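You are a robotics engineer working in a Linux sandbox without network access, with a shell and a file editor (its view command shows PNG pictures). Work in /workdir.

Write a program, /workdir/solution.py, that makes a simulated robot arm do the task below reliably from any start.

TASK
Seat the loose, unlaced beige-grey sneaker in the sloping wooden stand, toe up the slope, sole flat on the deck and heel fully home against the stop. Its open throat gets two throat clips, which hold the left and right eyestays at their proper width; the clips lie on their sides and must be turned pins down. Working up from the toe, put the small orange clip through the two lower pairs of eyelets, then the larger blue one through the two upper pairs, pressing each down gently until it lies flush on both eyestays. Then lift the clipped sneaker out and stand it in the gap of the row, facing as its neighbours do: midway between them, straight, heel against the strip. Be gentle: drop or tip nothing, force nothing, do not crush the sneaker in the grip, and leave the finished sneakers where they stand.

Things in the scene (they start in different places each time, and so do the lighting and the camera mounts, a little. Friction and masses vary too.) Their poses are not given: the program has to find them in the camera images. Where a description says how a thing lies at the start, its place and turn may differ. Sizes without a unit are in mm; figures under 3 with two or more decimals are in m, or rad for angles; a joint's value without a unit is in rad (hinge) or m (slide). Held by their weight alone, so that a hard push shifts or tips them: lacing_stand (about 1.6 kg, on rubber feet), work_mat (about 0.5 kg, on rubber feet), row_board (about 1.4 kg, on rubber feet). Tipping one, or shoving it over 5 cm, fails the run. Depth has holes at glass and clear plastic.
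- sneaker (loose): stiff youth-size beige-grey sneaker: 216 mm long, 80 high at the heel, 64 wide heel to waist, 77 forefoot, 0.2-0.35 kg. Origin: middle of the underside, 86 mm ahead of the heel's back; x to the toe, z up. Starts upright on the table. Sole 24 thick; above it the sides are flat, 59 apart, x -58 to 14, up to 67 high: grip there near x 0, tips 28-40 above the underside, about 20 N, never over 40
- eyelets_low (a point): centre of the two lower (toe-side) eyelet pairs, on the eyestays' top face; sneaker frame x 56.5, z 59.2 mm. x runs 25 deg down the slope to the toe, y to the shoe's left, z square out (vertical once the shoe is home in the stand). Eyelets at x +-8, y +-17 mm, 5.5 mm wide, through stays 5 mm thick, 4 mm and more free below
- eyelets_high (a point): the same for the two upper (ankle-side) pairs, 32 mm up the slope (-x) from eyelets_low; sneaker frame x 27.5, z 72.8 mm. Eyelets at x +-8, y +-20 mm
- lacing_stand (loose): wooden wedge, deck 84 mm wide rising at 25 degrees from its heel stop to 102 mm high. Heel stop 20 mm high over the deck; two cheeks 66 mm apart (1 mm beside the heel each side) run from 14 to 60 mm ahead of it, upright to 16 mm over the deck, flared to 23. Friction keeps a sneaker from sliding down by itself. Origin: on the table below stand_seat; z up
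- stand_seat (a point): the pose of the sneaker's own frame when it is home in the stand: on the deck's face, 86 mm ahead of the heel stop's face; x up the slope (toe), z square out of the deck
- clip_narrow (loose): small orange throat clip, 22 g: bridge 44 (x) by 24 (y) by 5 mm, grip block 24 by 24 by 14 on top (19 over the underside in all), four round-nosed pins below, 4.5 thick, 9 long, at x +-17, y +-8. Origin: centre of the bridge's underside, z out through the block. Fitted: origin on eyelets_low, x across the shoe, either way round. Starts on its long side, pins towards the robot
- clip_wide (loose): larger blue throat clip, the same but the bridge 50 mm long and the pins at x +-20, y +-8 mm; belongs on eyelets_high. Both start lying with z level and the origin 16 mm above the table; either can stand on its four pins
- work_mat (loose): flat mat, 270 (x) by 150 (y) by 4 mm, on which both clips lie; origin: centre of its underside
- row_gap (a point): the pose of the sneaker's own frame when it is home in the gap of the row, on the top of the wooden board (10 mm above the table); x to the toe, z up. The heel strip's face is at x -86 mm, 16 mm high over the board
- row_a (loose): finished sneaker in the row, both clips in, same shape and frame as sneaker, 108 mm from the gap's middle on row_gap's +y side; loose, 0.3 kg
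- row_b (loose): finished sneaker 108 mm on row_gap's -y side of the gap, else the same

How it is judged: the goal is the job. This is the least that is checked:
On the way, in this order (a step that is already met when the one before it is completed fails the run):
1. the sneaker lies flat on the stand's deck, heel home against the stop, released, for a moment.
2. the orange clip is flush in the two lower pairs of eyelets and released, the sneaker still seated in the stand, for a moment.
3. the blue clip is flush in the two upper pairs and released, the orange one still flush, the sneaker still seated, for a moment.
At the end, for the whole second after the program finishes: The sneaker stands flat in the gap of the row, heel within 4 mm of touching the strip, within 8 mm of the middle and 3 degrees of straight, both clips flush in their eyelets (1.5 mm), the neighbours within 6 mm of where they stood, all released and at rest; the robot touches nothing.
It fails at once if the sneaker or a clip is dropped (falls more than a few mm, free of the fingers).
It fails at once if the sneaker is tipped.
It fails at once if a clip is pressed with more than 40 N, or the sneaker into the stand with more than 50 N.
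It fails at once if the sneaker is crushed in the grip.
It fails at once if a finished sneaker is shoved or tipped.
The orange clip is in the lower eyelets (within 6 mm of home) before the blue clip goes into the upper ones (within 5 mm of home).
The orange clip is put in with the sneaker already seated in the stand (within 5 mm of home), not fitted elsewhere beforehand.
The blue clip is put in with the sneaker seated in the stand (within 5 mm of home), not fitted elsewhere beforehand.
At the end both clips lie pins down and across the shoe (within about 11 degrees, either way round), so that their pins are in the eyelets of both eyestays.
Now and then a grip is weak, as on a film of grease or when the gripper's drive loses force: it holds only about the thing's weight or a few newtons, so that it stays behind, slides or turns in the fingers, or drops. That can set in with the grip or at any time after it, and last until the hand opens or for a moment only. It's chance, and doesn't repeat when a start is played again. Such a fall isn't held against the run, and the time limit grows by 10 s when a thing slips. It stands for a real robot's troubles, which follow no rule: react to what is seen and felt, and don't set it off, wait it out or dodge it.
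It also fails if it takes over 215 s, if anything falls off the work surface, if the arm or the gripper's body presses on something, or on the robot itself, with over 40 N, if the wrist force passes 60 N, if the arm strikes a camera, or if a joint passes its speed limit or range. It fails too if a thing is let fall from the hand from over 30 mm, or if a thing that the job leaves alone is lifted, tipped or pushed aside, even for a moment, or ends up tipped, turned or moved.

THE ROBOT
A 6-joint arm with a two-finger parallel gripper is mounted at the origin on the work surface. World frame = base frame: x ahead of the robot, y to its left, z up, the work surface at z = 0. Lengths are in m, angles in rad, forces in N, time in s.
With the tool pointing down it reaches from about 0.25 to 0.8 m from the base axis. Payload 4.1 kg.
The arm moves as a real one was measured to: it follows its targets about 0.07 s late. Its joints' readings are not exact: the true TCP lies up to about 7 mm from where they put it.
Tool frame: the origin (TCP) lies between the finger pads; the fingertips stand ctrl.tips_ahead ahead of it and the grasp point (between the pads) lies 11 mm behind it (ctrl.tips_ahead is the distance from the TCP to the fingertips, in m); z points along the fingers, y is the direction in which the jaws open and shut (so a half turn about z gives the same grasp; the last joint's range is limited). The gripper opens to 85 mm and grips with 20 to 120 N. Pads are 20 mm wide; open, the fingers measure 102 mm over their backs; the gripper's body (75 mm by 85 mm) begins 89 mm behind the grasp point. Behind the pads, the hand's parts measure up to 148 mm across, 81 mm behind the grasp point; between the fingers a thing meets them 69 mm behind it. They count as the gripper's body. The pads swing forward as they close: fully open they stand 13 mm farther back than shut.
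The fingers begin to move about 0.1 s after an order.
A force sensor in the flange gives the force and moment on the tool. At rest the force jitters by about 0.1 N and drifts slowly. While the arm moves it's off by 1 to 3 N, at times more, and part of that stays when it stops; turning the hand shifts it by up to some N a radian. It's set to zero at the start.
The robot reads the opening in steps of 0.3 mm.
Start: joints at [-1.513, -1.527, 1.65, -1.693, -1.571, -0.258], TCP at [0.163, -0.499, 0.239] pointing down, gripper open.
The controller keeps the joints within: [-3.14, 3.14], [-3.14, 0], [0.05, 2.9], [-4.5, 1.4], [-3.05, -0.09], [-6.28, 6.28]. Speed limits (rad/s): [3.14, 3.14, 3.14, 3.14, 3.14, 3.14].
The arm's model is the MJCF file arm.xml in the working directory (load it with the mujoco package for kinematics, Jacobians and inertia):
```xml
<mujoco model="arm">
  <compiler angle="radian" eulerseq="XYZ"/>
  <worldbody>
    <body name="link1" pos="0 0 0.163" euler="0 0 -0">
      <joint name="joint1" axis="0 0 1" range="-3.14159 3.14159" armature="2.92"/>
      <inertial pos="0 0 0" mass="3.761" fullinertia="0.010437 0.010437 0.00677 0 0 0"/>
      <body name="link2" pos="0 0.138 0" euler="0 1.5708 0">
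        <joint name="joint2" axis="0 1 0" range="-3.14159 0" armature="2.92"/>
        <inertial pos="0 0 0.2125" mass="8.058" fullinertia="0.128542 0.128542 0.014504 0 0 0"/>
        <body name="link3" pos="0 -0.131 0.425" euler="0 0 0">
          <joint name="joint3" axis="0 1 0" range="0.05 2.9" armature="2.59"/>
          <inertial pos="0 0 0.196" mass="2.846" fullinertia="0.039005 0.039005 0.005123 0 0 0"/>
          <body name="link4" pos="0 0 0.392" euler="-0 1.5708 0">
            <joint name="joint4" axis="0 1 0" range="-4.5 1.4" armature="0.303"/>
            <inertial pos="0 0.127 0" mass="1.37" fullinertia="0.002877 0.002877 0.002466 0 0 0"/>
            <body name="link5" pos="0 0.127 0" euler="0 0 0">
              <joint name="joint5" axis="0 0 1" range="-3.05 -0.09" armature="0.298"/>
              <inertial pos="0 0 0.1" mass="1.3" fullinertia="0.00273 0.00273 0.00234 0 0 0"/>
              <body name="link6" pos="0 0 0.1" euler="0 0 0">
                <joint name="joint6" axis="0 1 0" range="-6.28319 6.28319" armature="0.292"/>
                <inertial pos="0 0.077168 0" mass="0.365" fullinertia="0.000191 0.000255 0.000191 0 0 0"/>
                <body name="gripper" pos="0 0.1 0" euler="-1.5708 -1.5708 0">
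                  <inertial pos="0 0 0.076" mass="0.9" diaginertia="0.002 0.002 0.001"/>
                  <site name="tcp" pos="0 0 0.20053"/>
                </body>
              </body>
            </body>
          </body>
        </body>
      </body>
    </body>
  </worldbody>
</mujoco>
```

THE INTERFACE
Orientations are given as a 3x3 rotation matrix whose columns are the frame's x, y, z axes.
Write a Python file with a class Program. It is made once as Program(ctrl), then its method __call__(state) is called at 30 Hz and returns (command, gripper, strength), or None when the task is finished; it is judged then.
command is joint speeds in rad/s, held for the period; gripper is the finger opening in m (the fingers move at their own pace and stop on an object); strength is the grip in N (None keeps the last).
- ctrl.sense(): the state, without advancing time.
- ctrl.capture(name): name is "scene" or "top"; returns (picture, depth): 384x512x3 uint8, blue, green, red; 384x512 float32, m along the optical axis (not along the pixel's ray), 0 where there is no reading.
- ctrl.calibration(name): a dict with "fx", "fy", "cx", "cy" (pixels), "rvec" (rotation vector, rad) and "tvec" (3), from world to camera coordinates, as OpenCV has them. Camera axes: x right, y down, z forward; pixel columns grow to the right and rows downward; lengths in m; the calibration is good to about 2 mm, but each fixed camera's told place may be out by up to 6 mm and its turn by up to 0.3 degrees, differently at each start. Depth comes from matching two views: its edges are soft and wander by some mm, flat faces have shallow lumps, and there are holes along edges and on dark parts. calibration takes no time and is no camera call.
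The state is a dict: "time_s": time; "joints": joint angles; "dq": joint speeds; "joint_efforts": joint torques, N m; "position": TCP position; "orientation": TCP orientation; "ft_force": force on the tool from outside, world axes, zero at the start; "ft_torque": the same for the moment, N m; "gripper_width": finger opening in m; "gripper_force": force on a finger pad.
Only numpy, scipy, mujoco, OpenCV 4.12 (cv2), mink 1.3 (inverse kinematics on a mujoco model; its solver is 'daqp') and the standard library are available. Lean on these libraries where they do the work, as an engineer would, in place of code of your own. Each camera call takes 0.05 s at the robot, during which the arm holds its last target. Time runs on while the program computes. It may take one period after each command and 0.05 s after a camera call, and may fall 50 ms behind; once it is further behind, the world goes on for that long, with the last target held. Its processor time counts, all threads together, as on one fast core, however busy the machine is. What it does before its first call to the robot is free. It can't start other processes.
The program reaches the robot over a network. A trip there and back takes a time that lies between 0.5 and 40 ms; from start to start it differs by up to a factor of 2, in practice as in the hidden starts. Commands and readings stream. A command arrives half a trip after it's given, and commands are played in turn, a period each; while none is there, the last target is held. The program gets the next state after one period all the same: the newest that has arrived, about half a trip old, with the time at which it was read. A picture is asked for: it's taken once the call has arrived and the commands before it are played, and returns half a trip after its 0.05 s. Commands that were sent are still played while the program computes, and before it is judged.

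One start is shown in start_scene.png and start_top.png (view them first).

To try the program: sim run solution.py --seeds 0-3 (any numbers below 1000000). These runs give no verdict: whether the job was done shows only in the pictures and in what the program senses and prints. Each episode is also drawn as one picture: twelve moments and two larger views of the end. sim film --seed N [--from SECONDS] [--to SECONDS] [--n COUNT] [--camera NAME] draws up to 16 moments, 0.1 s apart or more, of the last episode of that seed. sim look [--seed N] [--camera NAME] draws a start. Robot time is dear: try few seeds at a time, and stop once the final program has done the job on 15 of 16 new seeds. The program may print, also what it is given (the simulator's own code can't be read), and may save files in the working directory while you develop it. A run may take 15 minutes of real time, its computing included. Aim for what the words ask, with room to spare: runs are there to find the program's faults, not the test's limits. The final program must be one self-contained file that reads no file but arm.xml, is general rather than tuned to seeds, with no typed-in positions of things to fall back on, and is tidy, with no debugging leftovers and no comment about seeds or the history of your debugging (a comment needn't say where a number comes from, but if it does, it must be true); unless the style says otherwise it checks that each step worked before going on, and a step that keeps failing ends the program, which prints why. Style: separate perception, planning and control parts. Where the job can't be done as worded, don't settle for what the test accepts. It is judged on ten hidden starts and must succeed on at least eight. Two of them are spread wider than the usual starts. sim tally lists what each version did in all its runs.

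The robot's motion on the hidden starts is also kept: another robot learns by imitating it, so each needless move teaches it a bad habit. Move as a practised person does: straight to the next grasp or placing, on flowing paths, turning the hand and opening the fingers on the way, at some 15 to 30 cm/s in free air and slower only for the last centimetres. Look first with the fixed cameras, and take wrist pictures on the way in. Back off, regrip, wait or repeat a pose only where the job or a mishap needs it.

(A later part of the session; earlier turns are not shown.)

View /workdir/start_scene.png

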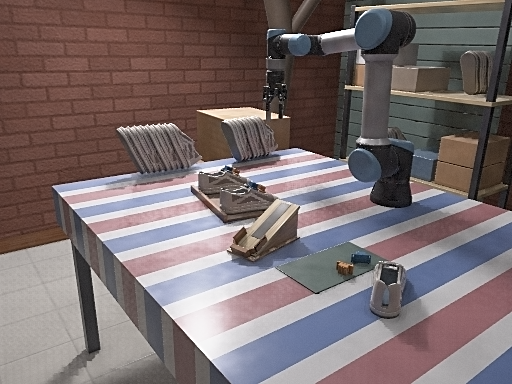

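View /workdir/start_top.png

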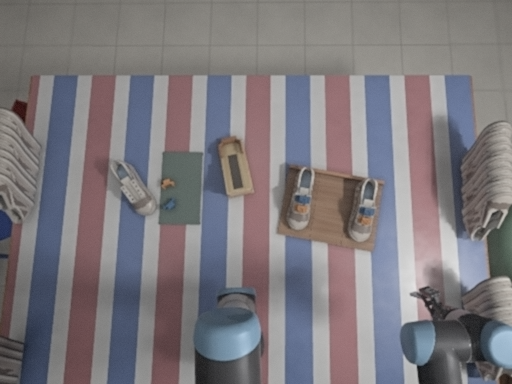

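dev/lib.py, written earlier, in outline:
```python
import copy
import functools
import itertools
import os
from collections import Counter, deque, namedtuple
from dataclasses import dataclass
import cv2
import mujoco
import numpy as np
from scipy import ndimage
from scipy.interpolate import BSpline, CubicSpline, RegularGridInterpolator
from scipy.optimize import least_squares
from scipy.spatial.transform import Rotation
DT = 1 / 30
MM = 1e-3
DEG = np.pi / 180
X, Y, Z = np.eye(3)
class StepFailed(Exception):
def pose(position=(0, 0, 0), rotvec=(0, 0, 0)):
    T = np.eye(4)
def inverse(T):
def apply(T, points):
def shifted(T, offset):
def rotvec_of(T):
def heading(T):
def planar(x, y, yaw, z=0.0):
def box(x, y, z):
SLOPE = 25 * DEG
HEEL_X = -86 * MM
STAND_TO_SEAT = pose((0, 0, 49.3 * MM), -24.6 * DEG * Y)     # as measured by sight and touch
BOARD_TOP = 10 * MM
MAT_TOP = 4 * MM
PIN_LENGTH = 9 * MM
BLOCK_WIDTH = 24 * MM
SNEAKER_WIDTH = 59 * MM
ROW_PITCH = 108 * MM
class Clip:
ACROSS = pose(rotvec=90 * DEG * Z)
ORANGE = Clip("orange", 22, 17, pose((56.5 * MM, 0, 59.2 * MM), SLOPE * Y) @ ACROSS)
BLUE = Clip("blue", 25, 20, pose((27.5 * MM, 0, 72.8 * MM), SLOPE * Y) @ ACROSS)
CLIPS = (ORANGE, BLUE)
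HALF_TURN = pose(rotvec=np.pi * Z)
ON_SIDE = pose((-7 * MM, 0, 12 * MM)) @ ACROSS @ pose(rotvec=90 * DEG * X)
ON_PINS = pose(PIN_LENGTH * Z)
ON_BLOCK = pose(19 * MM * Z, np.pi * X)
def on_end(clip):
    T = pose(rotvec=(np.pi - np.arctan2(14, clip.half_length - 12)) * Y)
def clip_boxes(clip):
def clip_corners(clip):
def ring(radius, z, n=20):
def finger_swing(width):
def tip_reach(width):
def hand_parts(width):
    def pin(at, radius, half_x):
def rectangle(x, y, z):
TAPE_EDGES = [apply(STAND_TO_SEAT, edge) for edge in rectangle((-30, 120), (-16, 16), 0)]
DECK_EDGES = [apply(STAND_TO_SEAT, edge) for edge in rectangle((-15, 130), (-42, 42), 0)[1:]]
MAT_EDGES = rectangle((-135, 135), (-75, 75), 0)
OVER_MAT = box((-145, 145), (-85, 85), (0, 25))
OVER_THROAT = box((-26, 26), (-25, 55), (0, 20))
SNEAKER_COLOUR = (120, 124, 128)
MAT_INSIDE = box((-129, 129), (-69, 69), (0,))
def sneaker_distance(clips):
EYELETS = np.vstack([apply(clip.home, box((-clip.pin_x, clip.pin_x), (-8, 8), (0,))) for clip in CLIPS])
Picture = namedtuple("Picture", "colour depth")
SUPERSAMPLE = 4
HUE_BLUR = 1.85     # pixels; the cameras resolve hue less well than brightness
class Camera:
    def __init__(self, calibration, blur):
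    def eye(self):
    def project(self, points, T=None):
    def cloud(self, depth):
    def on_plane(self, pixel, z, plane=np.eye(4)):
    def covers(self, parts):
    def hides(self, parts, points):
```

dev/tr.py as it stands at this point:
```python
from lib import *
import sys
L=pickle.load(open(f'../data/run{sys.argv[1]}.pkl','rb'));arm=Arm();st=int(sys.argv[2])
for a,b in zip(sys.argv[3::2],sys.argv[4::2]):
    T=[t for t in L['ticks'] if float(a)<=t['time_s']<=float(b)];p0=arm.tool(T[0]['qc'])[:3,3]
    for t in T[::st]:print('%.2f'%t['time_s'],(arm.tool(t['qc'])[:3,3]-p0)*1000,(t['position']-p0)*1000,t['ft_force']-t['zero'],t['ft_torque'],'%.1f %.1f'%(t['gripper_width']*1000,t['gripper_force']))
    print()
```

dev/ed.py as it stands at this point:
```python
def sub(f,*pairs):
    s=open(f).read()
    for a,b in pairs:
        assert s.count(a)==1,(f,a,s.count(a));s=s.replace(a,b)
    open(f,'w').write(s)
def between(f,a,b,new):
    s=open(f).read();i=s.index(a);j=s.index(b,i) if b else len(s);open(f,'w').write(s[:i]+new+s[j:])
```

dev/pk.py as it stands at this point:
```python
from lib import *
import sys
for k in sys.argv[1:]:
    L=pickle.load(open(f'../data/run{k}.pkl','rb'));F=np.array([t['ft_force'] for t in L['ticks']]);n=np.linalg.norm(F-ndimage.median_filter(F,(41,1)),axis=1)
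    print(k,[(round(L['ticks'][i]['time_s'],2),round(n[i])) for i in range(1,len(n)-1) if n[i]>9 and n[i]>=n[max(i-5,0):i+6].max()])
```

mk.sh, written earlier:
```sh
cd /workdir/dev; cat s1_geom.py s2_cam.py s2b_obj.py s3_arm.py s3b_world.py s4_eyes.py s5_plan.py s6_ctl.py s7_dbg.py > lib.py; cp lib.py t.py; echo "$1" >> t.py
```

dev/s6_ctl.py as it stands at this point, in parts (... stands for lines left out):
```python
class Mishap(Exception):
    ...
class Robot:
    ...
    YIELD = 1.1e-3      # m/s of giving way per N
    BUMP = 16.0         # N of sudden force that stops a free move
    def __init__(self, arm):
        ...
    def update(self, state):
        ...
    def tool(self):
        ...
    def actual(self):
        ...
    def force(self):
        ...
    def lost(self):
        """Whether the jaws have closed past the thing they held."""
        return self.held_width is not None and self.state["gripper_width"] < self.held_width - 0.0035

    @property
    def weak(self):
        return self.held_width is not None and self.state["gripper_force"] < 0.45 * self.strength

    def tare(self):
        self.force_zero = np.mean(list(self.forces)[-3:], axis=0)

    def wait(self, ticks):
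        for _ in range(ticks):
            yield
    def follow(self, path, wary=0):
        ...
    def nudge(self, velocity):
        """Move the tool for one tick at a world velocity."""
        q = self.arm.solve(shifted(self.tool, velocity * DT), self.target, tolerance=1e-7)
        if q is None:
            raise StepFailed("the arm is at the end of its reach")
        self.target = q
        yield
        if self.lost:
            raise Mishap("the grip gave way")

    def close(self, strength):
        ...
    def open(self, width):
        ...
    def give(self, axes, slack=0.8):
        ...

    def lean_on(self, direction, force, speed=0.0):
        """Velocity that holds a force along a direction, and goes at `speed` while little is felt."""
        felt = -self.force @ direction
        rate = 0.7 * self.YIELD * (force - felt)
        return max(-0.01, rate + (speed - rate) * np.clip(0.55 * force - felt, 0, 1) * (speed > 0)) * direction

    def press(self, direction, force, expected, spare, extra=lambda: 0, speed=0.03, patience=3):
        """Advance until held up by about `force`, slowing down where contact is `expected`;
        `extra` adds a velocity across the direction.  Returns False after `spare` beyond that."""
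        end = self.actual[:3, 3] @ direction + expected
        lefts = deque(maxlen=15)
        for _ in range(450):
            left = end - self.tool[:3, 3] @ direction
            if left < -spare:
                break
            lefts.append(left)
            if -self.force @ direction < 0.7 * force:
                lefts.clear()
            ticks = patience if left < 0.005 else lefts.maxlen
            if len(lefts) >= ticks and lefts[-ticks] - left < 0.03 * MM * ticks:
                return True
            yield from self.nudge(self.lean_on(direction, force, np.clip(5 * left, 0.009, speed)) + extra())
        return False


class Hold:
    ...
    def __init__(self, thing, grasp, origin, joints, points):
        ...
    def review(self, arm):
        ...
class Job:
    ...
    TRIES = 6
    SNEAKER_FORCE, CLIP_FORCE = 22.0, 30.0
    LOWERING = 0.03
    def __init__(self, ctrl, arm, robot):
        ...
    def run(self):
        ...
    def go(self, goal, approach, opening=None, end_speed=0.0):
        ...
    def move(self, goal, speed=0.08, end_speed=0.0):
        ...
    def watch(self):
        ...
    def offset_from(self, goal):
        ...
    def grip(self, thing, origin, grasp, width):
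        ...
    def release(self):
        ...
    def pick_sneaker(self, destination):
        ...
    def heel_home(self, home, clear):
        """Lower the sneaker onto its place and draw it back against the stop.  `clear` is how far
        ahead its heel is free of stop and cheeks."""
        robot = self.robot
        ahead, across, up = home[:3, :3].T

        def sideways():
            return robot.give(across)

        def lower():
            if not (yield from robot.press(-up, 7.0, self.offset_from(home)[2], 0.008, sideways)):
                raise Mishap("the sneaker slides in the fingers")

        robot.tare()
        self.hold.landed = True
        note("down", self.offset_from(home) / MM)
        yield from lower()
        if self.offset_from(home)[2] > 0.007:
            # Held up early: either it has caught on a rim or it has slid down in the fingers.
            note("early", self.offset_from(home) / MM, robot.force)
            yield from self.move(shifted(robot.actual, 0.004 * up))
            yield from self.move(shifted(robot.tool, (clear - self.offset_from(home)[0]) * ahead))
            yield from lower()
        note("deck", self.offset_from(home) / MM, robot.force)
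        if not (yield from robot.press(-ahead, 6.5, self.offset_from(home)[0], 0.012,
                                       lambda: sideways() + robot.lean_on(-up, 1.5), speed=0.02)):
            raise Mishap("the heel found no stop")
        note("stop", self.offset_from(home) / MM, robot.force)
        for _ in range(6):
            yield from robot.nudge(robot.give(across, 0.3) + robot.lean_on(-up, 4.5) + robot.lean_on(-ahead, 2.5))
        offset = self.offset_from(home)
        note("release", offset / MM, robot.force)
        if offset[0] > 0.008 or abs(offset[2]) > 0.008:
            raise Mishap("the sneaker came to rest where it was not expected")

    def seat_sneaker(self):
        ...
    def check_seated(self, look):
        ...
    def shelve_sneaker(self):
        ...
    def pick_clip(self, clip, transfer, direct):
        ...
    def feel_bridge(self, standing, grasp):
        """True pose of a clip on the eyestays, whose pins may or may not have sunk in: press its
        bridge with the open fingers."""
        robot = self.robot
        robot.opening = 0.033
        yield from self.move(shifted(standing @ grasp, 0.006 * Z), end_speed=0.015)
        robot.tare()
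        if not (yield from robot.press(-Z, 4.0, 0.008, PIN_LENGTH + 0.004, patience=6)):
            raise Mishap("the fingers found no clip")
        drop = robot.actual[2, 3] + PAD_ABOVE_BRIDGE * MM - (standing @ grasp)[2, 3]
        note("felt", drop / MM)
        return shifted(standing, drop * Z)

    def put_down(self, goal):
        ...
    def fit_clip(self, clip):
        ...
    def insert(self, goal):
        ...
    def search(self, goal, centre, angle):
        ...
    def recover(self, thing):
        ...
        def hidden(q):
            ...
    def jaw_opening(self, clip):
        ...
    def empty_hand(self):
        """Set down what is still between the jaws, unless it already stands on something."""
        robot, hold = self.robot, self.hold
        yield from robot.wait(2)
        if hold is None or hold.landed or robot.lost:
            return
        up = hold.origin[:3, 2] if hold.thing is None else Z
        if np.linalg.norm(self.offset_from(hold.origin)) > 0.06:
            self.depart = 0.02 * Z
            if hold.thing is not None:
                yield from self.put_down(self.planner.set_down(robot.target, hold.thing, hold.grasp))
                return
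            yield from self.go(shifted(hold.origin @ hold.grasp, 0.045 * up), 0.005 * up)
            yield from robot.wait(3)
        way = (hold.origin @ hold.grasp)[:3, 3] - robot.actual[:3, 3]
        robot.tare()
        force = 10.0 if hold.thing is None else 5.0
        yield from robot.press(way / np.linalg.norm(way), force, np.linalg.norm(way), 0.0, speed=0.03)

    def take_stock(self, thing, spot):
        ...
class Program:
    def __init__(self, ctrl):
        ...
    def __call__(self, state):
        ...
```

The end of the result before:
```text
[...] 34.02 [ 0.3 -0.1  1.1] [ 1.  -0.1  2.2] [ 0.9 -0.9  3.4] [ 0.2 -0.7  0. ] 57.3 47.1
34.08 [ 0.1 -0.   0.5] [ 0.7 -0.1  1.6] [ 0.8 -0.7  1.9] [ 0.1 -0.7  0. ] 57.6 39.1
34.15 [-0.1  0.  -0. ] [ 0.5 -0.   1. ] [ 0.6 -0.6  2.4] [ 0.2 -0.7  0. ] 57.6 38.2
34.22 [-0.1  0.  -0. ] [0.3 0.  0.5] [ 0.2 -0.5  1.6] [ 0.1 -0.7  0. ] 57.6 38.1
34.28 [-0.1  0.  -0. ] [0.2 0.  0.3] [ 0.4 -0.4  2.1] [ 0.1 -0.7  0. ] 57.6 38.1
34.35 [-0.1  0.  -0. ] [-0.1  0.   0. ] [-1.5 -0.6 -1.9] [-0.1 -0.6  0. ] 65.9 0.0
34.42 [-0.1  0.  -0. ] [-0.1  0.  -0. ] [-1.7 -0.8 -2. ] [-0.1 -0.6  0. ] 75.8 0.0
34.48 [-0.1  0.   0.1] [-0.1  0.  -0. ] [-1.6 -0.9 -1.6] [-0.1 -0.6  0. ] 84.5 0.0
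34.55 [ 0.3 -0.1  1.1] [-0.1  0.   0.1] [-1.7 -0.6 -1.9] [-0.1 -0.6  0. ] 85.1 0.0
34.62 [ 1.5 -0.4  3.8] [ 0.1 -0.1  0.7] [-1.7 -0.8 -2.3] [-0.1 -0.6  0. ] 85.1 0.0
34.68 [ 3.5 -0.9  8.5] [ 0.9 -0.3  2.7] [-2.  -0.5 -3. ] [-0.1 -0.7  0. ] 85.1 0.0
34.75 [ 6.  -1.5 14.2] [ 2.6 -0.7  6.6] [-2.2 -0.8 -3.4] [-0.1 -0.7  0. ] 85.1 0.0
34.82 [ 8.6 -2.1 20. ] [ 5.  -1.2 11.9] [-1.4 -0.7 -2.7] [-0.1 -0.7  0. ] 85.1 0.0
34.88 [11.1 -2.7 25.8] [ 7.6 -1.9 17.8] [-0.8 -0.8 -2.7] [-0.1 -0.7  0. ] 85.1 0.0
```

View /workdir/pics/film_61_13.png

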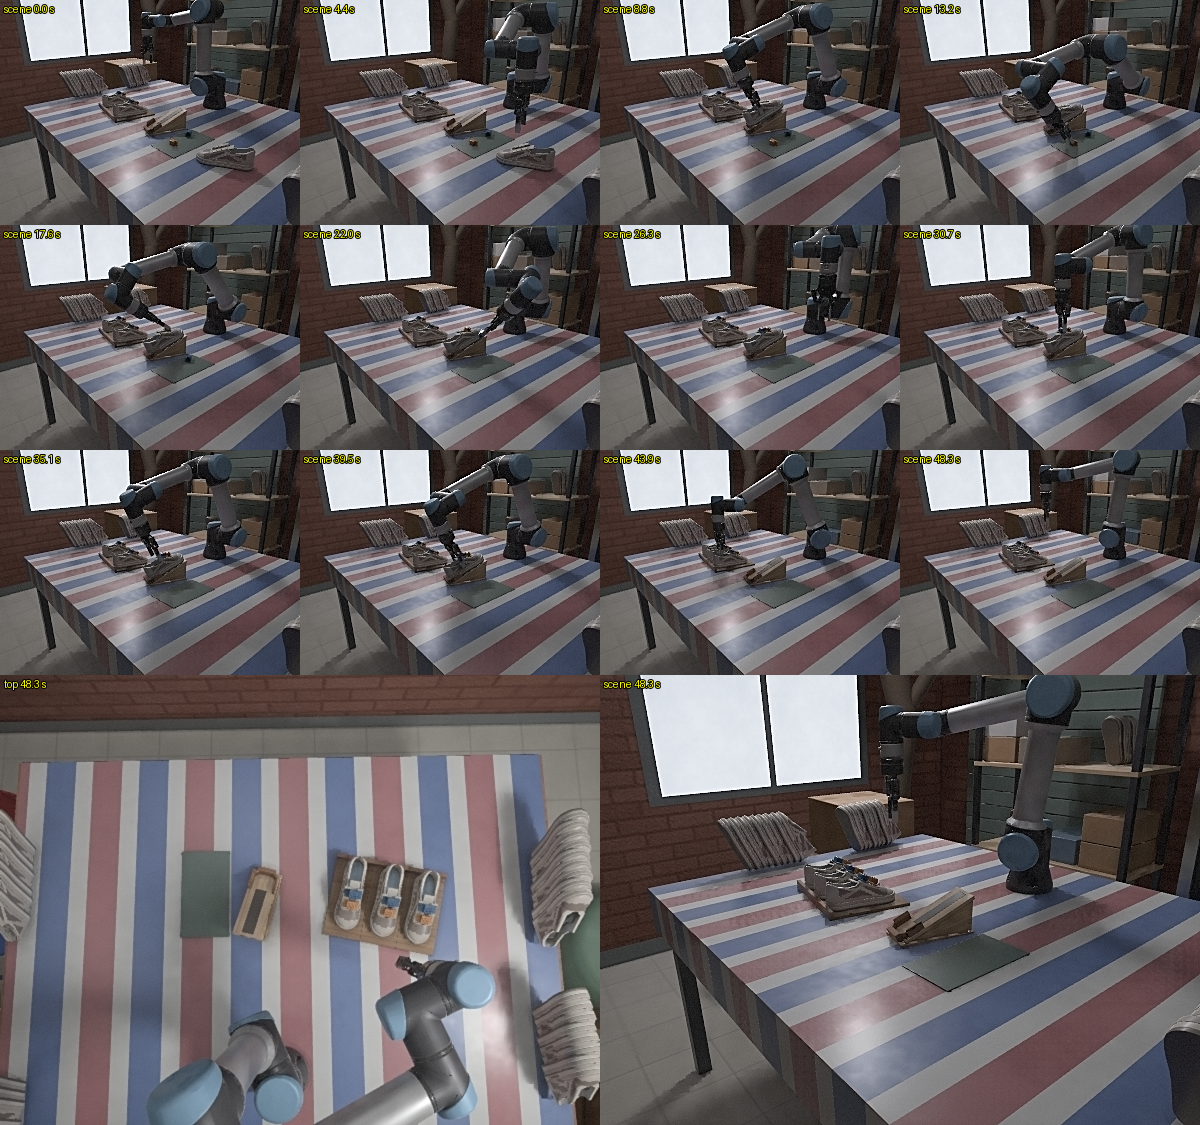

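```bash
cd /workdir; sim film --seed 13 --from 32.8 --to 34.0 --n 4 --camera scene
```

```text
picture: /workdir/pics/part_0_13.png
```

```bash
cd /workdir; python -c "
import cv2,numpy as np
a=cv2.imread('pics/part_0_13.png');print(a.shape);h,w=a.shape[:2];n=(4,1) if w>2*h else (2,2);W,H=w//n[0],h//n[1]
T=[a[j*H:(j+1)*H,i*W:(i+1)*W][int(H*.35):int(H*.7),int(W*.4):int(W*.65)] for j in range(n[1]) for i in range(n[0])]
cv2.imwrite('/tmp/a.png',np.uint8(255*(cv2.resize(np.hstack(T),None,fx=450/T[0].shape[1],fy=450/T[0].shape[1],interpolation=cv2.INTER_CUBIC)/255)**.7))"
```

View /tmp/a.png

```text
(900, 1200, 3)
```

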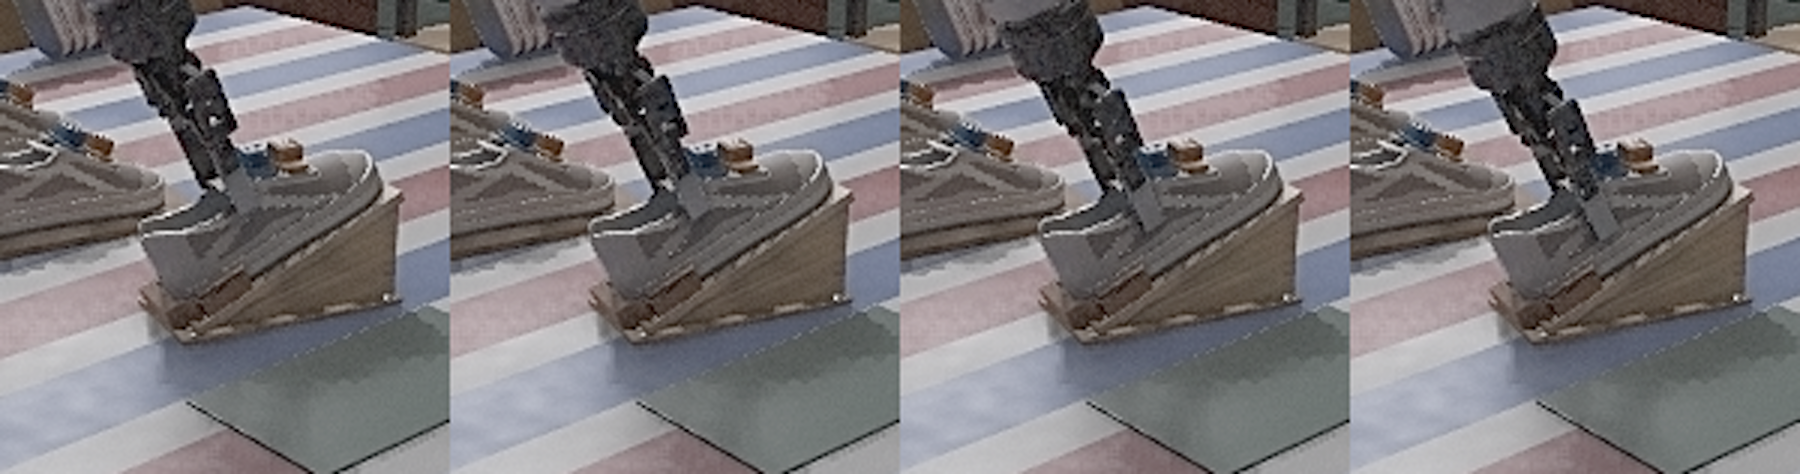

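```bash
cd /workdir/dev; cat > gf.py <<'E'
from lib import *
import sys
for k in sys.argv[1:]:
    L=pickle.load(open(f'../data/run{k}.pkl','rb'));g=np.array([(t['gripper_force'],t['gripper_width'],t['time_s']) for t in L['ticks']]);lab,n=ndimage.label(g[:,0]>0)
    print(k,[('%.0fs w%.0f'%(g[lab==i,2][0],np.median(g[lab==i,1])*1000),'%.0f-%.0f'%(g[lab==i,0][2:-1].min(),g[lab==i,0].max())) for i in range(1,n+1) if (lab==i).sum()>5])
E
python gf.py 4 5 6 7 8 9 10 11 12 13 14 15;  python tr.py 8 4 5.2 10; python tr.py 12 6 25.8 31.5
```

```text
4 [('5s w60', '21-23'), ('17s w22', '30-31'), ('32s w21', '30-31'), ('49s w58', '21-24')]
5 [('5s w58', '26-27'), ('14s w21', '31-32'), ('21s w21', '31-32'), ('26s w58', '25-26')]
6 [('5s w58', '26-27'), ('14s w21', '30-31'), ('21s w21', '30-31'), ('27s w58', '24-25')]
7 [('5s w58', '25-27'), ('14s w21', '30-31'), ('21s w21', '31-32'), ('27s w58', '25-26')]
8 [('5s w58', '25-27'), ('20s w21', '31-31'), ('27s w23', '19-31'), ('33s w21', '31-32'), ('39s w58', '24-25')]
9 [('5s w58', '25-26'), ('14s w22', '30-31'), ('22s w21', '31-32'), ('27s w58', '24-26')]
10 [('5s w58', '25-26'), ('13s w21', '30-31'), ('20s w21', '31-32'), ('26s w58', '25-25')]
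11 [('5s w58', '25-26'), ('13s w21', '30-31'), ('21s w22', '31-32'), ('26s w21', '32-32'), ('32s w58', '24-26')]
12 [('5s w58', '26-27'), ('13s w21', '30-31'), ('21s w21', '31-32'), ('26s w59', '8-25'), ('37s w58', '22-25'), ('51s w33', '1-4'), ('52s w58', '25-26')]
13 [('6s w58', '26-27'), ('14s w21', '31-31')]
14 [('6s w58', '26-27'), ('14s w21', '31-31'), ('21s w22', '31-31'), ('26s w42', '30-30'), ('32s w42', '31-31'), ('38s w21', '31-32')]
15 [('6s w58', '27-28'), ('14s w21', '31-31'), ('21s w21', '0-31'), ('24s w18', '29-29'), ('30s w33', '1-4'), ('32s w58', '24-25'), ('33s w57', '24-48'), ('40s w58', '24-25')]
5.22 [0. 0. 0.] [0.1 0.1 0.2] [-0.7  3.3  1.2] [ 0.2 -0.1 -0.1] 58.2 26.7
5.36 [-0.1 -0.   1.3] [0.1 0.1 0.3] [-0.9  2.7 -0.5] [ 0.  -0.1 -0. ] 58.2 26.8
5.49 [-0.5 -0.2  9.4] [-0.4 -0.2  2.7] [-2.3  2.  -4. ] [ 0.  -0.1 -0. ] 58.2 26.6
5.62 [-1.1 -0.6 22.2] [-0.9 -0.5 12.9] [-2.   2.1 -2.4] [ 0.  -0.1 -0. ] 58.2 26.6
5.76 [-1.8 -1.4 37.9] [-1.5 -0.8 26.4] [-1.  2. -3.] [ 0.  -0.1 -0. ] 58.2 26.6
5.89 [  0.9 -17.5  51.6] [-1.6 -4.7 42.7] [-1.6  3.6 -2.9] [ 0.3  0.  -0. ] 58.2 26.6
6.03 [  7.3 -48.7  59.1] [  2.4 -26.   54.1] [-0.8  4.4 -2.4] [ 0.2  0.1 -0. ] 58.2 24.7
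6.16 [ 15.6 -86.6  63.6] [  9.7 -60.1  60.6] [-0.5  2.3 -3.7] [ 0.1 -0.2 -0. ] 57.9 26.3
6.29 [  24.3 -124.9   67.4] [ 18.2 -98.5  64.7] [-2.4  2.6 -2.5] [ 0.1 -0.2 -0. ] 57.9 26.3
6.42 [  33.3 -163.1   71.2] [  27.1 -136.7   68.4] [-1.8  3.3 -2.7] [ 0.1 -0.3 -0. ] 57.9 26.3
6.56 [  42.4 -201.2   74.8] [  36.1 -174.9   72.2] [-0.5  4.6 -3.5] [ 0.1 -0.4 -0. ] 57.9 26.3
6.69 [  51.6 -239.1   78.5] [  45.3 -212.9   75.8] [-1.1  2.6 -4.1] [ 0.1 -0.5 -0. ] 57.9 26.3
6.83 [  60.7 -277.    82.2] [  54.4 -250.8   79.5] [-0.   2.9 -2.8] [ 0.1 -0.6 -0. ] 57.9 26.3
6.96 [  69.7 -315.    85.9] [  63.6 -288.8   83.2] [-1.   1.6 -2.4] [ 0.  -0.7 -0. ] 57.9 26.3
7.09 [  78.5 -353.1   89.6] [  72.5 -326.8   86.9] [-0.2  1.6 -3.4] [-0.  -0.8 -0. ] 57.9 26.3
7.22 [  87.  -391.1   93.3] [  81.3 -364.9   90.6] [ 0.   2.4 -3.7] [-0.1 -0.9 -0. ] 57.9 26.3
7.36 [  93.8 -425.8   95.1] [  89.5 -402.5   94. ] [-0.5 -0.3 -2.8] [-0.2 -1.   0. ] 57.9 26.3
7.49 [  96.2 -449.8   91.4] [  95.2 -434.6   94.3] [-1.3 -0.  -3. ] [-0.4 -1.1  0.1] 57.9 26.3
7.62 [  93.  -456.    81.5] [  95.6 -454.    87.8] [-0.8  0.4 -3. ] [-0.5 -1.1  0.1] 57.9 26.3
7.76 [  91.7 -455.7   78.4] [  92.2 -456.1   79.6] [-0.5  2.  -3.6] [-0.2 -1.  -0. ] 57.9 26.3
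7.99 [  91.7 -455.9   78. ] [  91.6 -455.7   78.1] [-0.6  1.5 -3.2] [-0.2 -1.  -0. ] 57.9 26.3
8.12 [  92.7 -458.7   73.8] [  92.  -456.5   77. ] [-0.8  1.9 -2.5] [-0.1 -1.  -0. ] 57.9 26.3
8.26 [  93.7 -461.5   69.6] [  93.1 -459.7   72.1] [ 0.1  1.1 -2.8] [-0.3 -1.   0. ] 57.9 26.3
8.39 [  92.9 -461.8   66.7] [  93.6 -461.9   68.5] [-0.4  0.2 -0.2] [-0.3 -1.   0. ] 57.9 26.3
8.53 [  91.5 -461.5   63.6] [  92.4 -461.7   65.5] [-0.7  0.2  0.2] [-0.2 -1.   0. ] 57.9 26.3
8.66 [  90.2 -461.3   60.6] [  91.1 -461.5   62.5] [ 0.2  1.  -0. ] [-0.2 -1.  -0. ] 57.9 26.3
8.79 [  89.6 -460.7   58.9] [  90.2 -460.7   60. ] [1.3 4.1 5.8] [ 0.9 -1.  -0.4] 57.9 26.8
8.93 [  89.7 -460.4   59. ] [  90.1 -460.3   59.5] [2.1 2.3 8.2] [ 0.4 -0.9 -0.2] 57.9 27.1
9.06 [  89.7 -460.2   58.9] [  90.1 -460.2   59.5] [1.6 1.4 7.6] [ 0.1 -0.8 -0.1] 57.9 27.1
9.19 [  89.7 -460.1   58.9] [  90.1 -460.2   59.5] [1.7 0.9 8.1] [-0.  -0.8 -0.1] 57.9 27.1
9.32 [  89.4 -460.    59.1] [  90.1 -460.2   59.5] [1.7 0.8 7.7] [-0.1 -0.8 -0. ] 57.9 27.1
9.46 [  86.4 -459.5   61.1] [  89.2 -460.    59.9] [3.2 0.3 3.8] [-0.1 -1.6 -0.1] 57.9 26.8
9.59 [  82.1 -458.8   63.9] [  85.1 -459.2   61.8] [ 0.2  0.6 -0.3] [-0.1 -1.2 -0.1] 57.9 26.3
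9.72 [  77.8 -458.    66.5] [  80.8 -458.5   64.5] [-0.1  0.6 -0. ] [-0.2 -1.  -0. ] 57.9 26.3
9.86 [  73.5 -457.3   69.1] [  76.4 -457.8   67.2] [ 0.6 -0.3  0.6] [-0.2 -1.  -0. ] 57.9 26.3
9.99 [  69.1 -456.5   71.7] [  72.1 -457.    69.8] [ 0.4  0.6 -0.8] [-0.3 -1.  -0. ] 57.9 26.3

25.80 [0. 0. 0.] [-0. -0. -0.] [ 0.2  0.2 -0.1] [ 0.  -0.8 -0. ] 66.6 0.0
26.00 [ 0.4 -0.1  1.2] [ 0.1 -0.1  0.3] [-0.4 -0.3  0. ] [-0.1 -0.7 -0. ] 57.9 25.0
26.20 [ 5.4 -0.9 14.5] [ 2.4 -0.4  6.7] [-0.9 -0.1 -2.2] [ 0.  -0.8 -0. ] 58.6 10.0
26.40 [ 6.1 -1.  16.3] [ 6.6 -1.1 17.5] [ 0.1 -0.2 -0.3] [ 0.  -0.8 -0. ] 58.2 10.5
26.60 [ 4.5 -0.8 12.2] [ 5.1 -0.8 13.5] [ 1.5 -0.1  2.1] [ 0.  -0.8 -0. ] 58.2 12.1
26.80 [ 4.1 -0.7 11.1] [ 4.3 -0.7 11.5] [1.3 0.2 2.8] [ 0.1 -0.7 -0. ] 58.2 12.8
27.00 [ 3.9 -0.7 10.4] [ 4.1 -0.7 10.8] [1.4 0.3 2.4] [ 0.  -0.7 -0. ] 58.6 11.2
27.20 [ 3.7 -0.6 10. ] [ 3.8 -0.6 10.2] [1.4 0.2 2.5] [ 0.1 -0.8 -0. ] 58.6 11.2
27.40 [ 3.6 -0.6  9.7] [ 3.7 -0.6  9.9] [1.4 0.4 2.8] [ 0.1 -0.8 -0. ] 58.6 11.2
27.60 [ 3.5 -0.6  9.5] [ 3.6 -0.6  9.7] [1.4 0.3 3. ] [ 0.1 -0.8 -0. ] 58.6 11.2
27.80 [ 3.4 -0.6  9.2] [ 3.5 -0.6  9.4] [1.4 0.3 2.8] [ 0.1 -0.8 -0. ] 58.6 11.2
28.00 [ 3.3 -0.6  9. ] [ 3.5 -0.6  9.2] [1.5 0.2 2.9] [ 0.1 -0.8 -0. ] 58.6 11.2
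28.20 [ 3.2 -0.5  8.7] [ 3.4 -0.6  8.9] [ 1.3 -0.2  2.6] [ 0.  -0.8 -0. ] 58.6 11.2
28.40 [ 3.1 -0.5  8.4] [ 3.2 -0.5  8.6] [ 1.6 -0.4  2.9] [ 0.  -0.8 -0. ] 58.6 11.2
28.60 [ 3.  -0.5  8.2] [ 3.1 -0.5  8.4] [ 1.5 -0.4  3. ] [ 0.  -0.8 -0. ] 58.6 11.2
28.80 [ 2.9 -0.5  7.9] [ 3.  -0.5  8.1] [ 1.4 -0.3  2.5] [ 0.  -0.8 -0. ] 58.6 11.2
29.00 [ 2.8 -0.5  7.6] [ 2.9 -0.5  7.8] [ 1.5 -0.3  2.6] [ 0.  -0.8 -0. ] 58.6 11.2
29.20 [ 2.7 -0.5  7.3] [ 2.8 -0.5  7.6] [ 1.5 -0.   2.6] [ 0.1 -0.8 -0. ] 58.6 11.2
29.40 [ 2.6 -0.4  7. ] [ 2.7 -0.5  7.3] [ 1.5 -0.1  2.4] [ 0.  -0.8 -0. ] 58.6 11.2
29.60 [ 2.2 -0.4  5.9] [ 2.5 -0.4  6.8] [ 1.2 -0.1  2.3] [ 0.1 -0.7 -0. ] 58.6 11.2
29.80 [ 1.5 -0.3  4.1] [ 1.9 -0.3  5. ] [ 1.7 -0.4  1.8] [ 0.  -0.8 -0. ] 58.6 11.2
30.00 [ 1.2 -0.2  3.3] [ 1.4 -0.2  3.7] [ 1.7 -0.6  2.3] [ 0.  -0.8 -0. ] 58.6 11.2
30.20 [ 0.9 -0.2  2.5] [ 1.1 -0.2  3. ] [ 1.5 -0.2  2.1] [ 0.  -0.8 -0. ] 58.6 11.2
30.40 [ 0.6 -0.1  1.7] [ 0.9 -0.1  2.3] [1.7 0.1 1.8] [ 0.1 -0.8 -0. ] 58.6 11.2
30.60 [ 0.2 -0.   0.8] [ 0.5 -0.1  1.2] [1.8 0.4 2.1] [ 0.  -0.8 -0. ] 58.6 11.2
30.80 [ 0.  -0.   0.2] [ 0.2 -0.   0.5] [1.7 0.5 2.2] [ 0.1 -0.8 -0. ] 58.6 11.2
31.00 [ 0.  -0.   0.2] [ 0.  -0.   0.2] [0.9 0.2 1. ] [ 0.  -0.8 -0. ] 72.0 0.0
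31.20 [ 1.  -0.2  2.4] [ 0.1 -0.   0.5] [1.1 0.2 0.7] [ 0.  -0.8 -0. ] 85.1 0.0
31.40 [ 7.5 -1.3 17.2] [ 4.  -0.7  9.3] [ 0.5 -0.7  0.1] [ 0.  -0.8 -0. ] 85.1 0.0
```

```bash
cd /workdir/dev; python - <<'E'
from ed import *
sub('s6_ctl.py',
('''    def tare(self):''','''    @property
    def wedged(self):
        """Whether the grip has tightened, as it does when a thing slides up between the fingers."""
        return self.held_width is not None and self.state["gripper_force"] > self.strength + 9

    def tare(self):'''),
('''        if self.lost:
            raise Mishap("the grip gave way")

''','''        if self.lost or self.wedged:
            self.target = self.state["joints"].copy()
            raise Mishap("the grip gave way")

'''),
('''    def press(self''','''    def feel_along(self, way, force, speed=0.025):
        """Move by a vector, but stop at the first touch of `force`."""
        direction = way / np.linalg.norm(way)
        for _ in range(round(np.linalg.norm(way) / speed / DT)):
            yield from self.nudge(speed * direction)
            if -self.force @ direction > force:
                self.target = self.state["joints"].copy()
                break

    def press(self'''),
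('''        way = (hold.origin @ hold.grasp)[:3, 3] - robot.actual[:3, 3]
        robot.tare()
        force = 10.0 if hold.thing is None else 5.0
        yield from robot.press(way / np.linalg.norm(way), force, np.linalg.norm(way), 0.0, speed=0.03)
''','''        robot.tare()
        yield from robot.feel_along((hold.origin @ hold.grasp - robot.tool)[:3, 3], 7.0 if hold.thing is None else 4.0)
'''))
E
sh mk.sh 'def over(j, T): return np.linalg.norm(j.offset_from(T))
FAULT += [(None, lambda j,k: k>32, 10, .012), (ORANGE, lambda j,k: k>=2, 7, .004), (None, lambda j,k: over(j, j.world.gap)<.035, 4, .004)]'
cd ..; sim run dev/t.py --seeds 101
```

```text
seed 101: ran (57.87 s, 1.38 s of it while the program computed)
  peaks (forces smoothed over 0.04 s; joint_speed as a share of its limit): {'wrist_N': 28.14, 'joint_speed': 0.54}
  printed:
    0.00   clipfit [34, 444]
    0.00   clipfit [16, 194]
    5.59 width 57.9 26.8
    6.66 INJECT [463.9 303.5 106.4]
    While seating the sneaker: the grip gave way
    7.33 recover
    10.26   sneaker 2.5 [458.5 201.8   2.6] [ -0.9  -5.2 171.7] [-0.  -0.1  1. ]
    10.26   flat 2.7 [-71.6 -37.1   0. ] 171.1
    12.78 width 58.2 22.1
    14.42   calib [-3.4  1.1  0.1] tss
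    14.42   inhand [ 3.5 -0.3 -0. ]
    14.42 held [ 0.7  0.6 -0.3] [-0.1  0.  -0.1]
    14.82 down [ 8.  -0.  25.9]
    16.06 deck [ 8.2  0.1 -0. ] [1.3 1.3 8.3]
    16.56 stop [ 2.  -0.   0.2] [-4.8  0.1  6.5]
    16.76 release [2.1 0.1 0.1] [-2.  -0.3  4. ]
    17.02 seated [ 1.7  0.1 -0.8] [-0.4  0.  -1. ] 7
    17.02 plan 50 [-0.6 -0.  -0.8] [-0.8 -0.1 -0.6]
    19.29   calib [-0.2 -0.2 -0.5] tssts
    20.26 width 21.8 30.5
    20.29 INJECT [457.9 275.7  20.2]
    While fitting the orange clip: the grip gave way
    20.52 recover
    22.73   clipfit [805, 241, 947, 586, 800, 738]
    22.73   found orange [439.2 275.   16. ] [ 1. -0.  0.] [ 0.3 -0.4  1.6]
    22.73 plan 50 [-0.6  0.  -0.8] [-0.8 -0.1 -0.6]
    24.99   calib [-0.  -0.1 -0.2] tsststs
    25.96 width 21.4 30.8
    29.86 stall [ 0. -1.  1.] [-1.1  0.3  4.6]
    30.06 plan 50 [-0.6  0.  -0.8] [-0.8 -0.1 -0.6]
    31.96   calib [-0.   0.  -0.3] tsstststs
    31.96 shows None
    32.96 width 21.4 30.9
    36.96 stall [0.  0.6 2.2] [0.  0.4 5.2]
    38.92 width 58.2 24.5
    40.99 INJECT [ 432.  -249.8   80.5]
    41.12 down [ 9.3 -0.2 25.1]
    41.73 early [ 8.5  0.2 21.3] [ 0.9 -1.2  7.2]
    43.12 deck [21.4  0.4 21.3] [ 1.5 -1.4  7. ]
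    44.59 stop [-0.7 -0.  21.4] [-8.1  1.7  5.6]
    44.79 release [-0.6  0.  21.4] [-4.6  0.6  3.8]
    While standing the sneaker in the row: the sneaker came to rest where it was not expected
    44.79 recover
    47.42   sneaker 2.6 [ 440.5 -251.5    9.5] [ -1.1  -2.1 175.6] [-0. -0.  1.]
    47.42   flat 2.7 [-30.6   1.8   0. ] 0.4
    50.13 width 57.9 24.7
    51.07 down [10.1 -0.4 25. ]
    52.20 deck [11.9 -0.6 -0. ] [-2.2  1.4 11.9]
    53.20 stop [-0.7 -0.8  0.1] [-7.4  0.9  4.7]
    53.40 release [-0.6 -0.8  0.1] [-4.5  0.8  4.1]
    53.40 yaw [-0.  -0.1  0. ]
    54.50 DONE
    56.33 END [ 0.5  0.8 -1. ] [ 0.2  2.  -0.3]
    saved 16
seed 101 drawn, picture: /workdir/pics/film_62_101.png
1 run
```

```bash
cd /workdir/dev; python pk.py 16; python gf.py 16; python tr.py 16 2 6.6 7.8 40.9 41.8
```

View /workdir/pics/film_62_101.png

```text
16 [(12.72, 13), (15.19, 10), (20.19, 12), (20.69, 20), (25.89, 12), (29.66, 10), (32.89, 12), (41.29, 33), (42.69, 35), (52.17, 13)]
16 [('5s w58', '24-27'), ('13s w58', '22-25'), ('20s w25', '0-31'), ('26s w21', '30-31'), ('33s w21', '2-36'), ('39s w58', '24-24'), ('41s w57', '19-27'), ('50s w58', '24-25')]
6.62 [0. 0. 0.] [ 0.6 26.9 -3.2] [-3.2 -3.6 -2.3] [ 0.2 -0.2 -0.1] 57.9 26.0
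6.69 [ -0.4 -19.5   2.2] [ 0.2  7.4 -0.9] [-1.8 -2.2 -1.3] [ 0.2 -0.3 -0.1] 57.9 26.0
6.76 [ -0.8 -39.    4.4] [ -0.3 -12.2   1.3] [-0.5 -2.5 -1.5] [ 0.3 -0.3 -0.2] 57.9 26.0
6.83 [ -1.2 -58.5   6.6] [ -0.6 -31.6   3.6] [-1.6 -2.3  0.7] [ 0.2 -0.3 -0.1] 66.2 0.0
6.89 [ -1.6 -78.    8.8] [ -1.  -51.1   5.8] [-1.7 -2.5  1.3] [ 0.2 -0.3 -0.2] 69.8 0.0
6.96 [ -2.  -97.6  11.1] [ -1.3 -70.6   8. ] [-1.7 -2.7  0.4] [ 0.2 -0.4 -0.1] 69.8 0.0
7.03 [  -2.4 -117.1   13.3] [ -1.7 -90.2  10.2] [-1.2 -1.9 -0. ] [ 0.2 -0.4 -0.1] 69.8 0.0
7.09 [  -2.9 -136.5   15.5] [  -2.1 -109.7   12.5] [-1.9 -2.4  1.1] [ 0.2 -0.5 -0.1] 69.8 0.0
7.16 [  -3.5 -156.    17.8] [  -2.6 -129.2   14.7] [-3.4 -3.2  1. ] [ 0.2 -0.6 -0.2] 61.4 0.0
7.22 [  -4.2 -171.6   19.7] [  -3.2 -148.6   16.9] [-1.7 -2.4  0.3] [ 0.2 -0.6 -0.1] 51.5 0.0
7.29 [  -4.4 -175.4   20.1] [  -3.7 -166.2   19. ] [-2.1 -5.   1.6] [-0.3 -0.7  0. ] 41.6 0.0
7.36 [  -4.4 -175.4   20.1] [  -4.  -174.4   19.9] [-3.  -4.9  1. ] [-0.2 -0.7 -0. ] 31.4 0.0
7.42 [  -4.4 -175.4   20.1] [  -4.2 -175.7   20.1] [-2.  -2.7  0.9] [ 0.1 -0.7 -0.1] 21.4 0.0
7.49 [  -4.4 -175.4   20.1] [  -4.3 -175.6   20.1] [-2.  -2.4  0.5] [ 0.1 -0.7 -0.1] 11.5 0.0
7.56 [  -4.4 -175.4   20.1] [  -4.4 -175.5   20.1] [-2.3 -2.3  1. ] [ 0.1 -0.6 -0.1] 19.8 0.0
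7.62 [  -4.4 -175.4   20.1] [  -4.4 -175.4   20.1] [-2.4 -2.4  0.9] [ 0.1 -0.6 -0.1] 30.1 0.0
7.69 [  -4.4 -175.4   20.1] [  -4.4 -175.4   20.1] [-2.2 -2.3  0.6] [ 0.1 -0.6 -0.1] 40.0 0.0
7.76 [  -4.4 -175.4   20.1] [  -4.4 -175.4   20.1] [-2.1 -2.4  0.9] [ 0.1 -0.6 -0.1] 49.9 0.0

40.92 [0. 0. 0.] [-0.4  0.6 10.2] [ 0.4  0.9 -5.4] [-0.  -0.1 -0.1] 57.9 24.2
40.99 [ 0.  -0.  -4.2] [-0.4  0.3  2.1] [ 0.1  0.3 -5.9] [ 0.  -0.1 -0.1] 57.9 24.2
41.06 [ 0.  -0.  -6.7] [-0.3  0.2 -3.1] [-0.   0.4 -4.7] [ 0.  -0.1 -0.1] 57.9 24.2
41.12 [ 0.1 -0.  -8.7] [-0.2  0.2 -6.1] [0.1 0.2 2.7] [ 0.1 -0.1 -0.1] 61.1 0.0
41.19 [  0.1  -0.  -10.7] [ 0.  0. -8.] [ 0.1 -0.1  2.2] [ 0.  -0.1 -0.1] 62.1 0.0
41.26 [  0.1   0.  -11.7] [ 0.1  0.1 -9.9] [-0.3  1.9  5. ] [ 0.1 -0.1 -0.1] 58.6 2.8
41.33 [  0.1   0.2 -11.1] [  0.7  -0.5 -10.2] [-6.   4.2 31.3] [ 1.7  1.6 -0.2] 57.9 19.6
41.39 [  0.1   0.3 -10.5] [  0.7  -0.4 -10. ] [-1.5 -0.2 16.4] [ 0.3  0.3 -0.2] 57.6 20.4
41.46 [  0.1   0.2 -10.4] [ 0.6 -0.3 -9.9] [ 0.8 -1.4  7.3] [-0.2 -0.4 -0.1] 57.6 22.4
41.52 [  0.1   0.2 -10.4] [ 0.5 -0.2 -9.8] [ 0.8 -1.3  7.2] [-0.2 -0.4 -0.1] 57.6 22.5
41.59 [  0.1   0.1 -10.4] [ 0.5 -0.2 -9.8] [ 1.  -1.6  7.4] [-0.2 -0.4 -0.1] 57.6 22.5
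41.66 [  0.1   0.1 -10.3] [ 0.5 -0.2 -9.8] [ 1.  -1.2  7.4] [-0.2 -0.4 -0.1] 57.6 22.5
41.73 [  0.1   0.1 -10.3] [ 0.5 -0.3 -9.8] [ 0.9 -1.2  7.2] [-0.2 -0.4 -0.1] 57.6 22.5
41.79 [ 0.2  0.  -9.3] [ 0.5 -0.3 -9.8] [ 0.9 -1.3  6. ] [-0.2 -0.4 -0.1] 57.6 22.6
```

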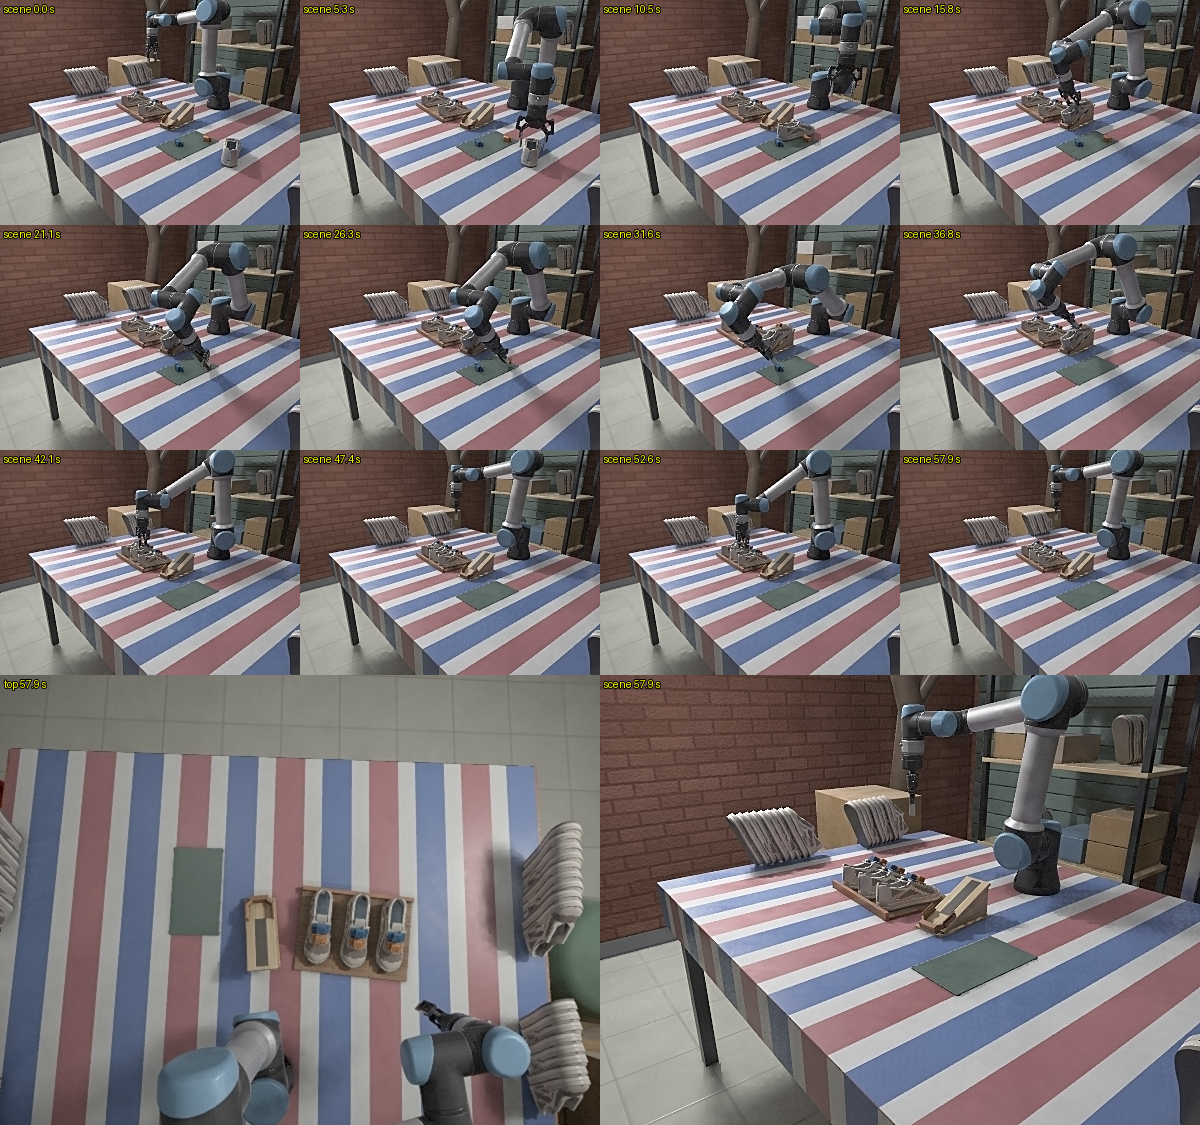

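```bash
cd /workdir/dev; python tr.py 16 3 32.8 37.1 | cut -d']' -f2- | head -60
```

```text
 [-0. -0.  0.] [0.5 0.  0.8] [ 0. -1. -0.] 31.7 0.0
 [ 0.2 -0.   0.2] [ 1.3 -0.1  1.9] [-0. -1.  0.] 21.4 30.8
 [ 0.1 -0.   0.3] [ 0.7 -0.1  0.5] [ 0.  -1.1 -0. ] 21.4 30.7
 [-0.1 -0.   1.7] [0.8 0.1 0.2] [ 0.  -1.1 -0. ] 21.4 30.6
 [-0.3 -0.   7.8] [ 0.  -0.1 -0.3] [ 0.  -1.2  0. ] 21.4 30.6
 [-0.9 -0.7 20.7] [-0.1  0.3 -0. ] [ 0.1 -1.2 -0. ] 21.4 30.6
 [-4.3 -4.3 40.1] [-0.2  1.1  0.1] [ 0.1 -1.2 -0.1] 21.4 30.6
 [-10.7 -11.6  63.7] [2.5 0.4 0.4] [ 0.  -1.1 -0. ] 21.4 30.6
 [-19.2 -21.4  87.1] [-0.   2.3  1.9] [ 0.  -1.1 -0. ] 21.4 30.6
 [-28.5 -31.9 106.7] [1.  0.6 0.2] [ 0. -1.  0.] 21.4 30.6
 [-37.2 -41.8 120.9] [0.7 0.7 1.8] [ 0. -1.  0.] 21.8 28.0
 [-45.  -50.6 130.3] [0.7 2.7 0.7] [ 0.  -1.1  0. ] 21.1 35.5
 [-52.1 -58.7 136.7] [-1.3  2.4  2.4] [ 0.  -1.1  0. ] 21.1 35.5
 [-58.9 -66.4 141.1] [-0.6  1.6  1.2] [ 0.1 -1.2  0. ] 21.1 35.5
 [-65.3 -73.7 144.2] [-1.7  1.8  1. ] [ 0.  -1.2  0. ] 21.1 35.5
 [-71.6 -80.9 146.5] [-1.9  2.5  2.2] [ 0.  -1.2  0. ] 21.1 35.5
 [-77.7 -87.9 148.3] [-2.   3.4  1.8] [ 0.  -1.2 -0. ] 21.1 35.5
 [-83.8 -94.9 149.9] [-2.   2.5  2.5] [ 0.  -1.2 -0. ] 21.1 35.5
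 [ -89.9 -101.8  151.4] [-1.8  0.7  3.1] [ 0.  -1.3 -0. ] 21.1 35.5
 [ -96.1 -108.9  153. ] [-4.4  3.   2.7] [ 0.  -1.3 -0.1] 21.1 35.5
 [-102.4 -116.1  154.7] [-3.   1.7  3. ] [ 0.1 -1.3 -0.1] 21.1 35.5
 [-108.9 -123.5  156.6] [-3.   2.6  4.4] [ 0.  -1.3 -0.1] 21.1 35.5
 [-115.7 -131.3  158.6] [-3.3  2.2  4.2] [ 0.  -1.3 -0.1] 21.1 35.5
 [-122.9 -139.7  160.9] [-3.1  0.7  5. ] [ 0.1 -1.4 -0.1] 21.1 35.5
 [-130.9 -148.8  163.6] [-2.9  0.5  4.1] [ 0.1 -1.4 -0.1] 21.1 35.5
 [-140.  -159.2  166.7] [-2.8  0.6  3.7] [ 0.1 -1.4 -0.1] 21.1 35.5
 [-149.7 -170.4  168.7] [-2.9 -0.3  5.9] [ 0.  -1.3 -0.1] 21.1 35.5
 [-158.2 -180.4  165.4] [-3.7 -1.   6.6] [-0.  -1.2 -0. ] 21.1 35.5
 [-162.5 -185.3  154.2] [-3.7 -1.1  4.4] [-0.  -1.4 -0.1] 21.1 35.5
 [-163.  -185.8  144.6] [-3.5 -1.4  4.4] [ 0.  -1.5 -0.1] 21.1 35.5
 [-162.9 -185.7  140.3] [-2.9 -0.5  4.2] [ 0.1 -1.4 -0.1] 21.1 35.5
 [-162.9 -185.7  138.6] [-0.1  0.3  0.7] [ 0.1 -1.4 -0.1] 21.1 35.5
 [-162.8 -185.7  137.3] [-0.1  0.2  0.5] [ 0.  -1.4 -0.1] 21.1 35.5
 [-162.8 -185.7  135.9] [ 0.3 -0.3  0.8] [ 0.  -1.4 -0.1] 21.1 35.5
 [-162.7 -185.7  134.5] [1.7 0.2 1. ] [ 0.1 -1.6 -0.2] 21.1 35.7
 [-162.5 -185.7  133. ] [2.  0.2 1.2] [ 0.1 -1.8 -0.2] 21.1 35.7
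 [-162.3 -185.7  131.7] [1.8 0.5 0.8] [ 0.1 -1.7 -0.1] 21.1 35.7
 [-162.2 -185.7  130.3] [1.1 0.1 1.3] [ 0.1 -1.7 -0.2] 21.1 35.7
 [-162.1 -185.7  128.9] [0.9 0.7 1.2] [ 0.1 -1.6 -0.2] 21.1 35.6
 [-162.1 -185.7  127.6] [0.9 0.8 5.5] [-0.  -0.5 -0.2] 21.1 35.9
 [-162.2 -185.7  127.4] [0.9 0.7 8.1] [-0.   0.  -0.2] 21.1 36.0
 [-162.1 -185.7  127.5] [0.2 0.3 5.4] [ 0.  -0.4 -0.2] 21.1 35.8
 [-162.1 -185.7  127.6] [0.2 0.6 5.2] [ 0.  -0.5 -0.2] 21.1 35.8
```

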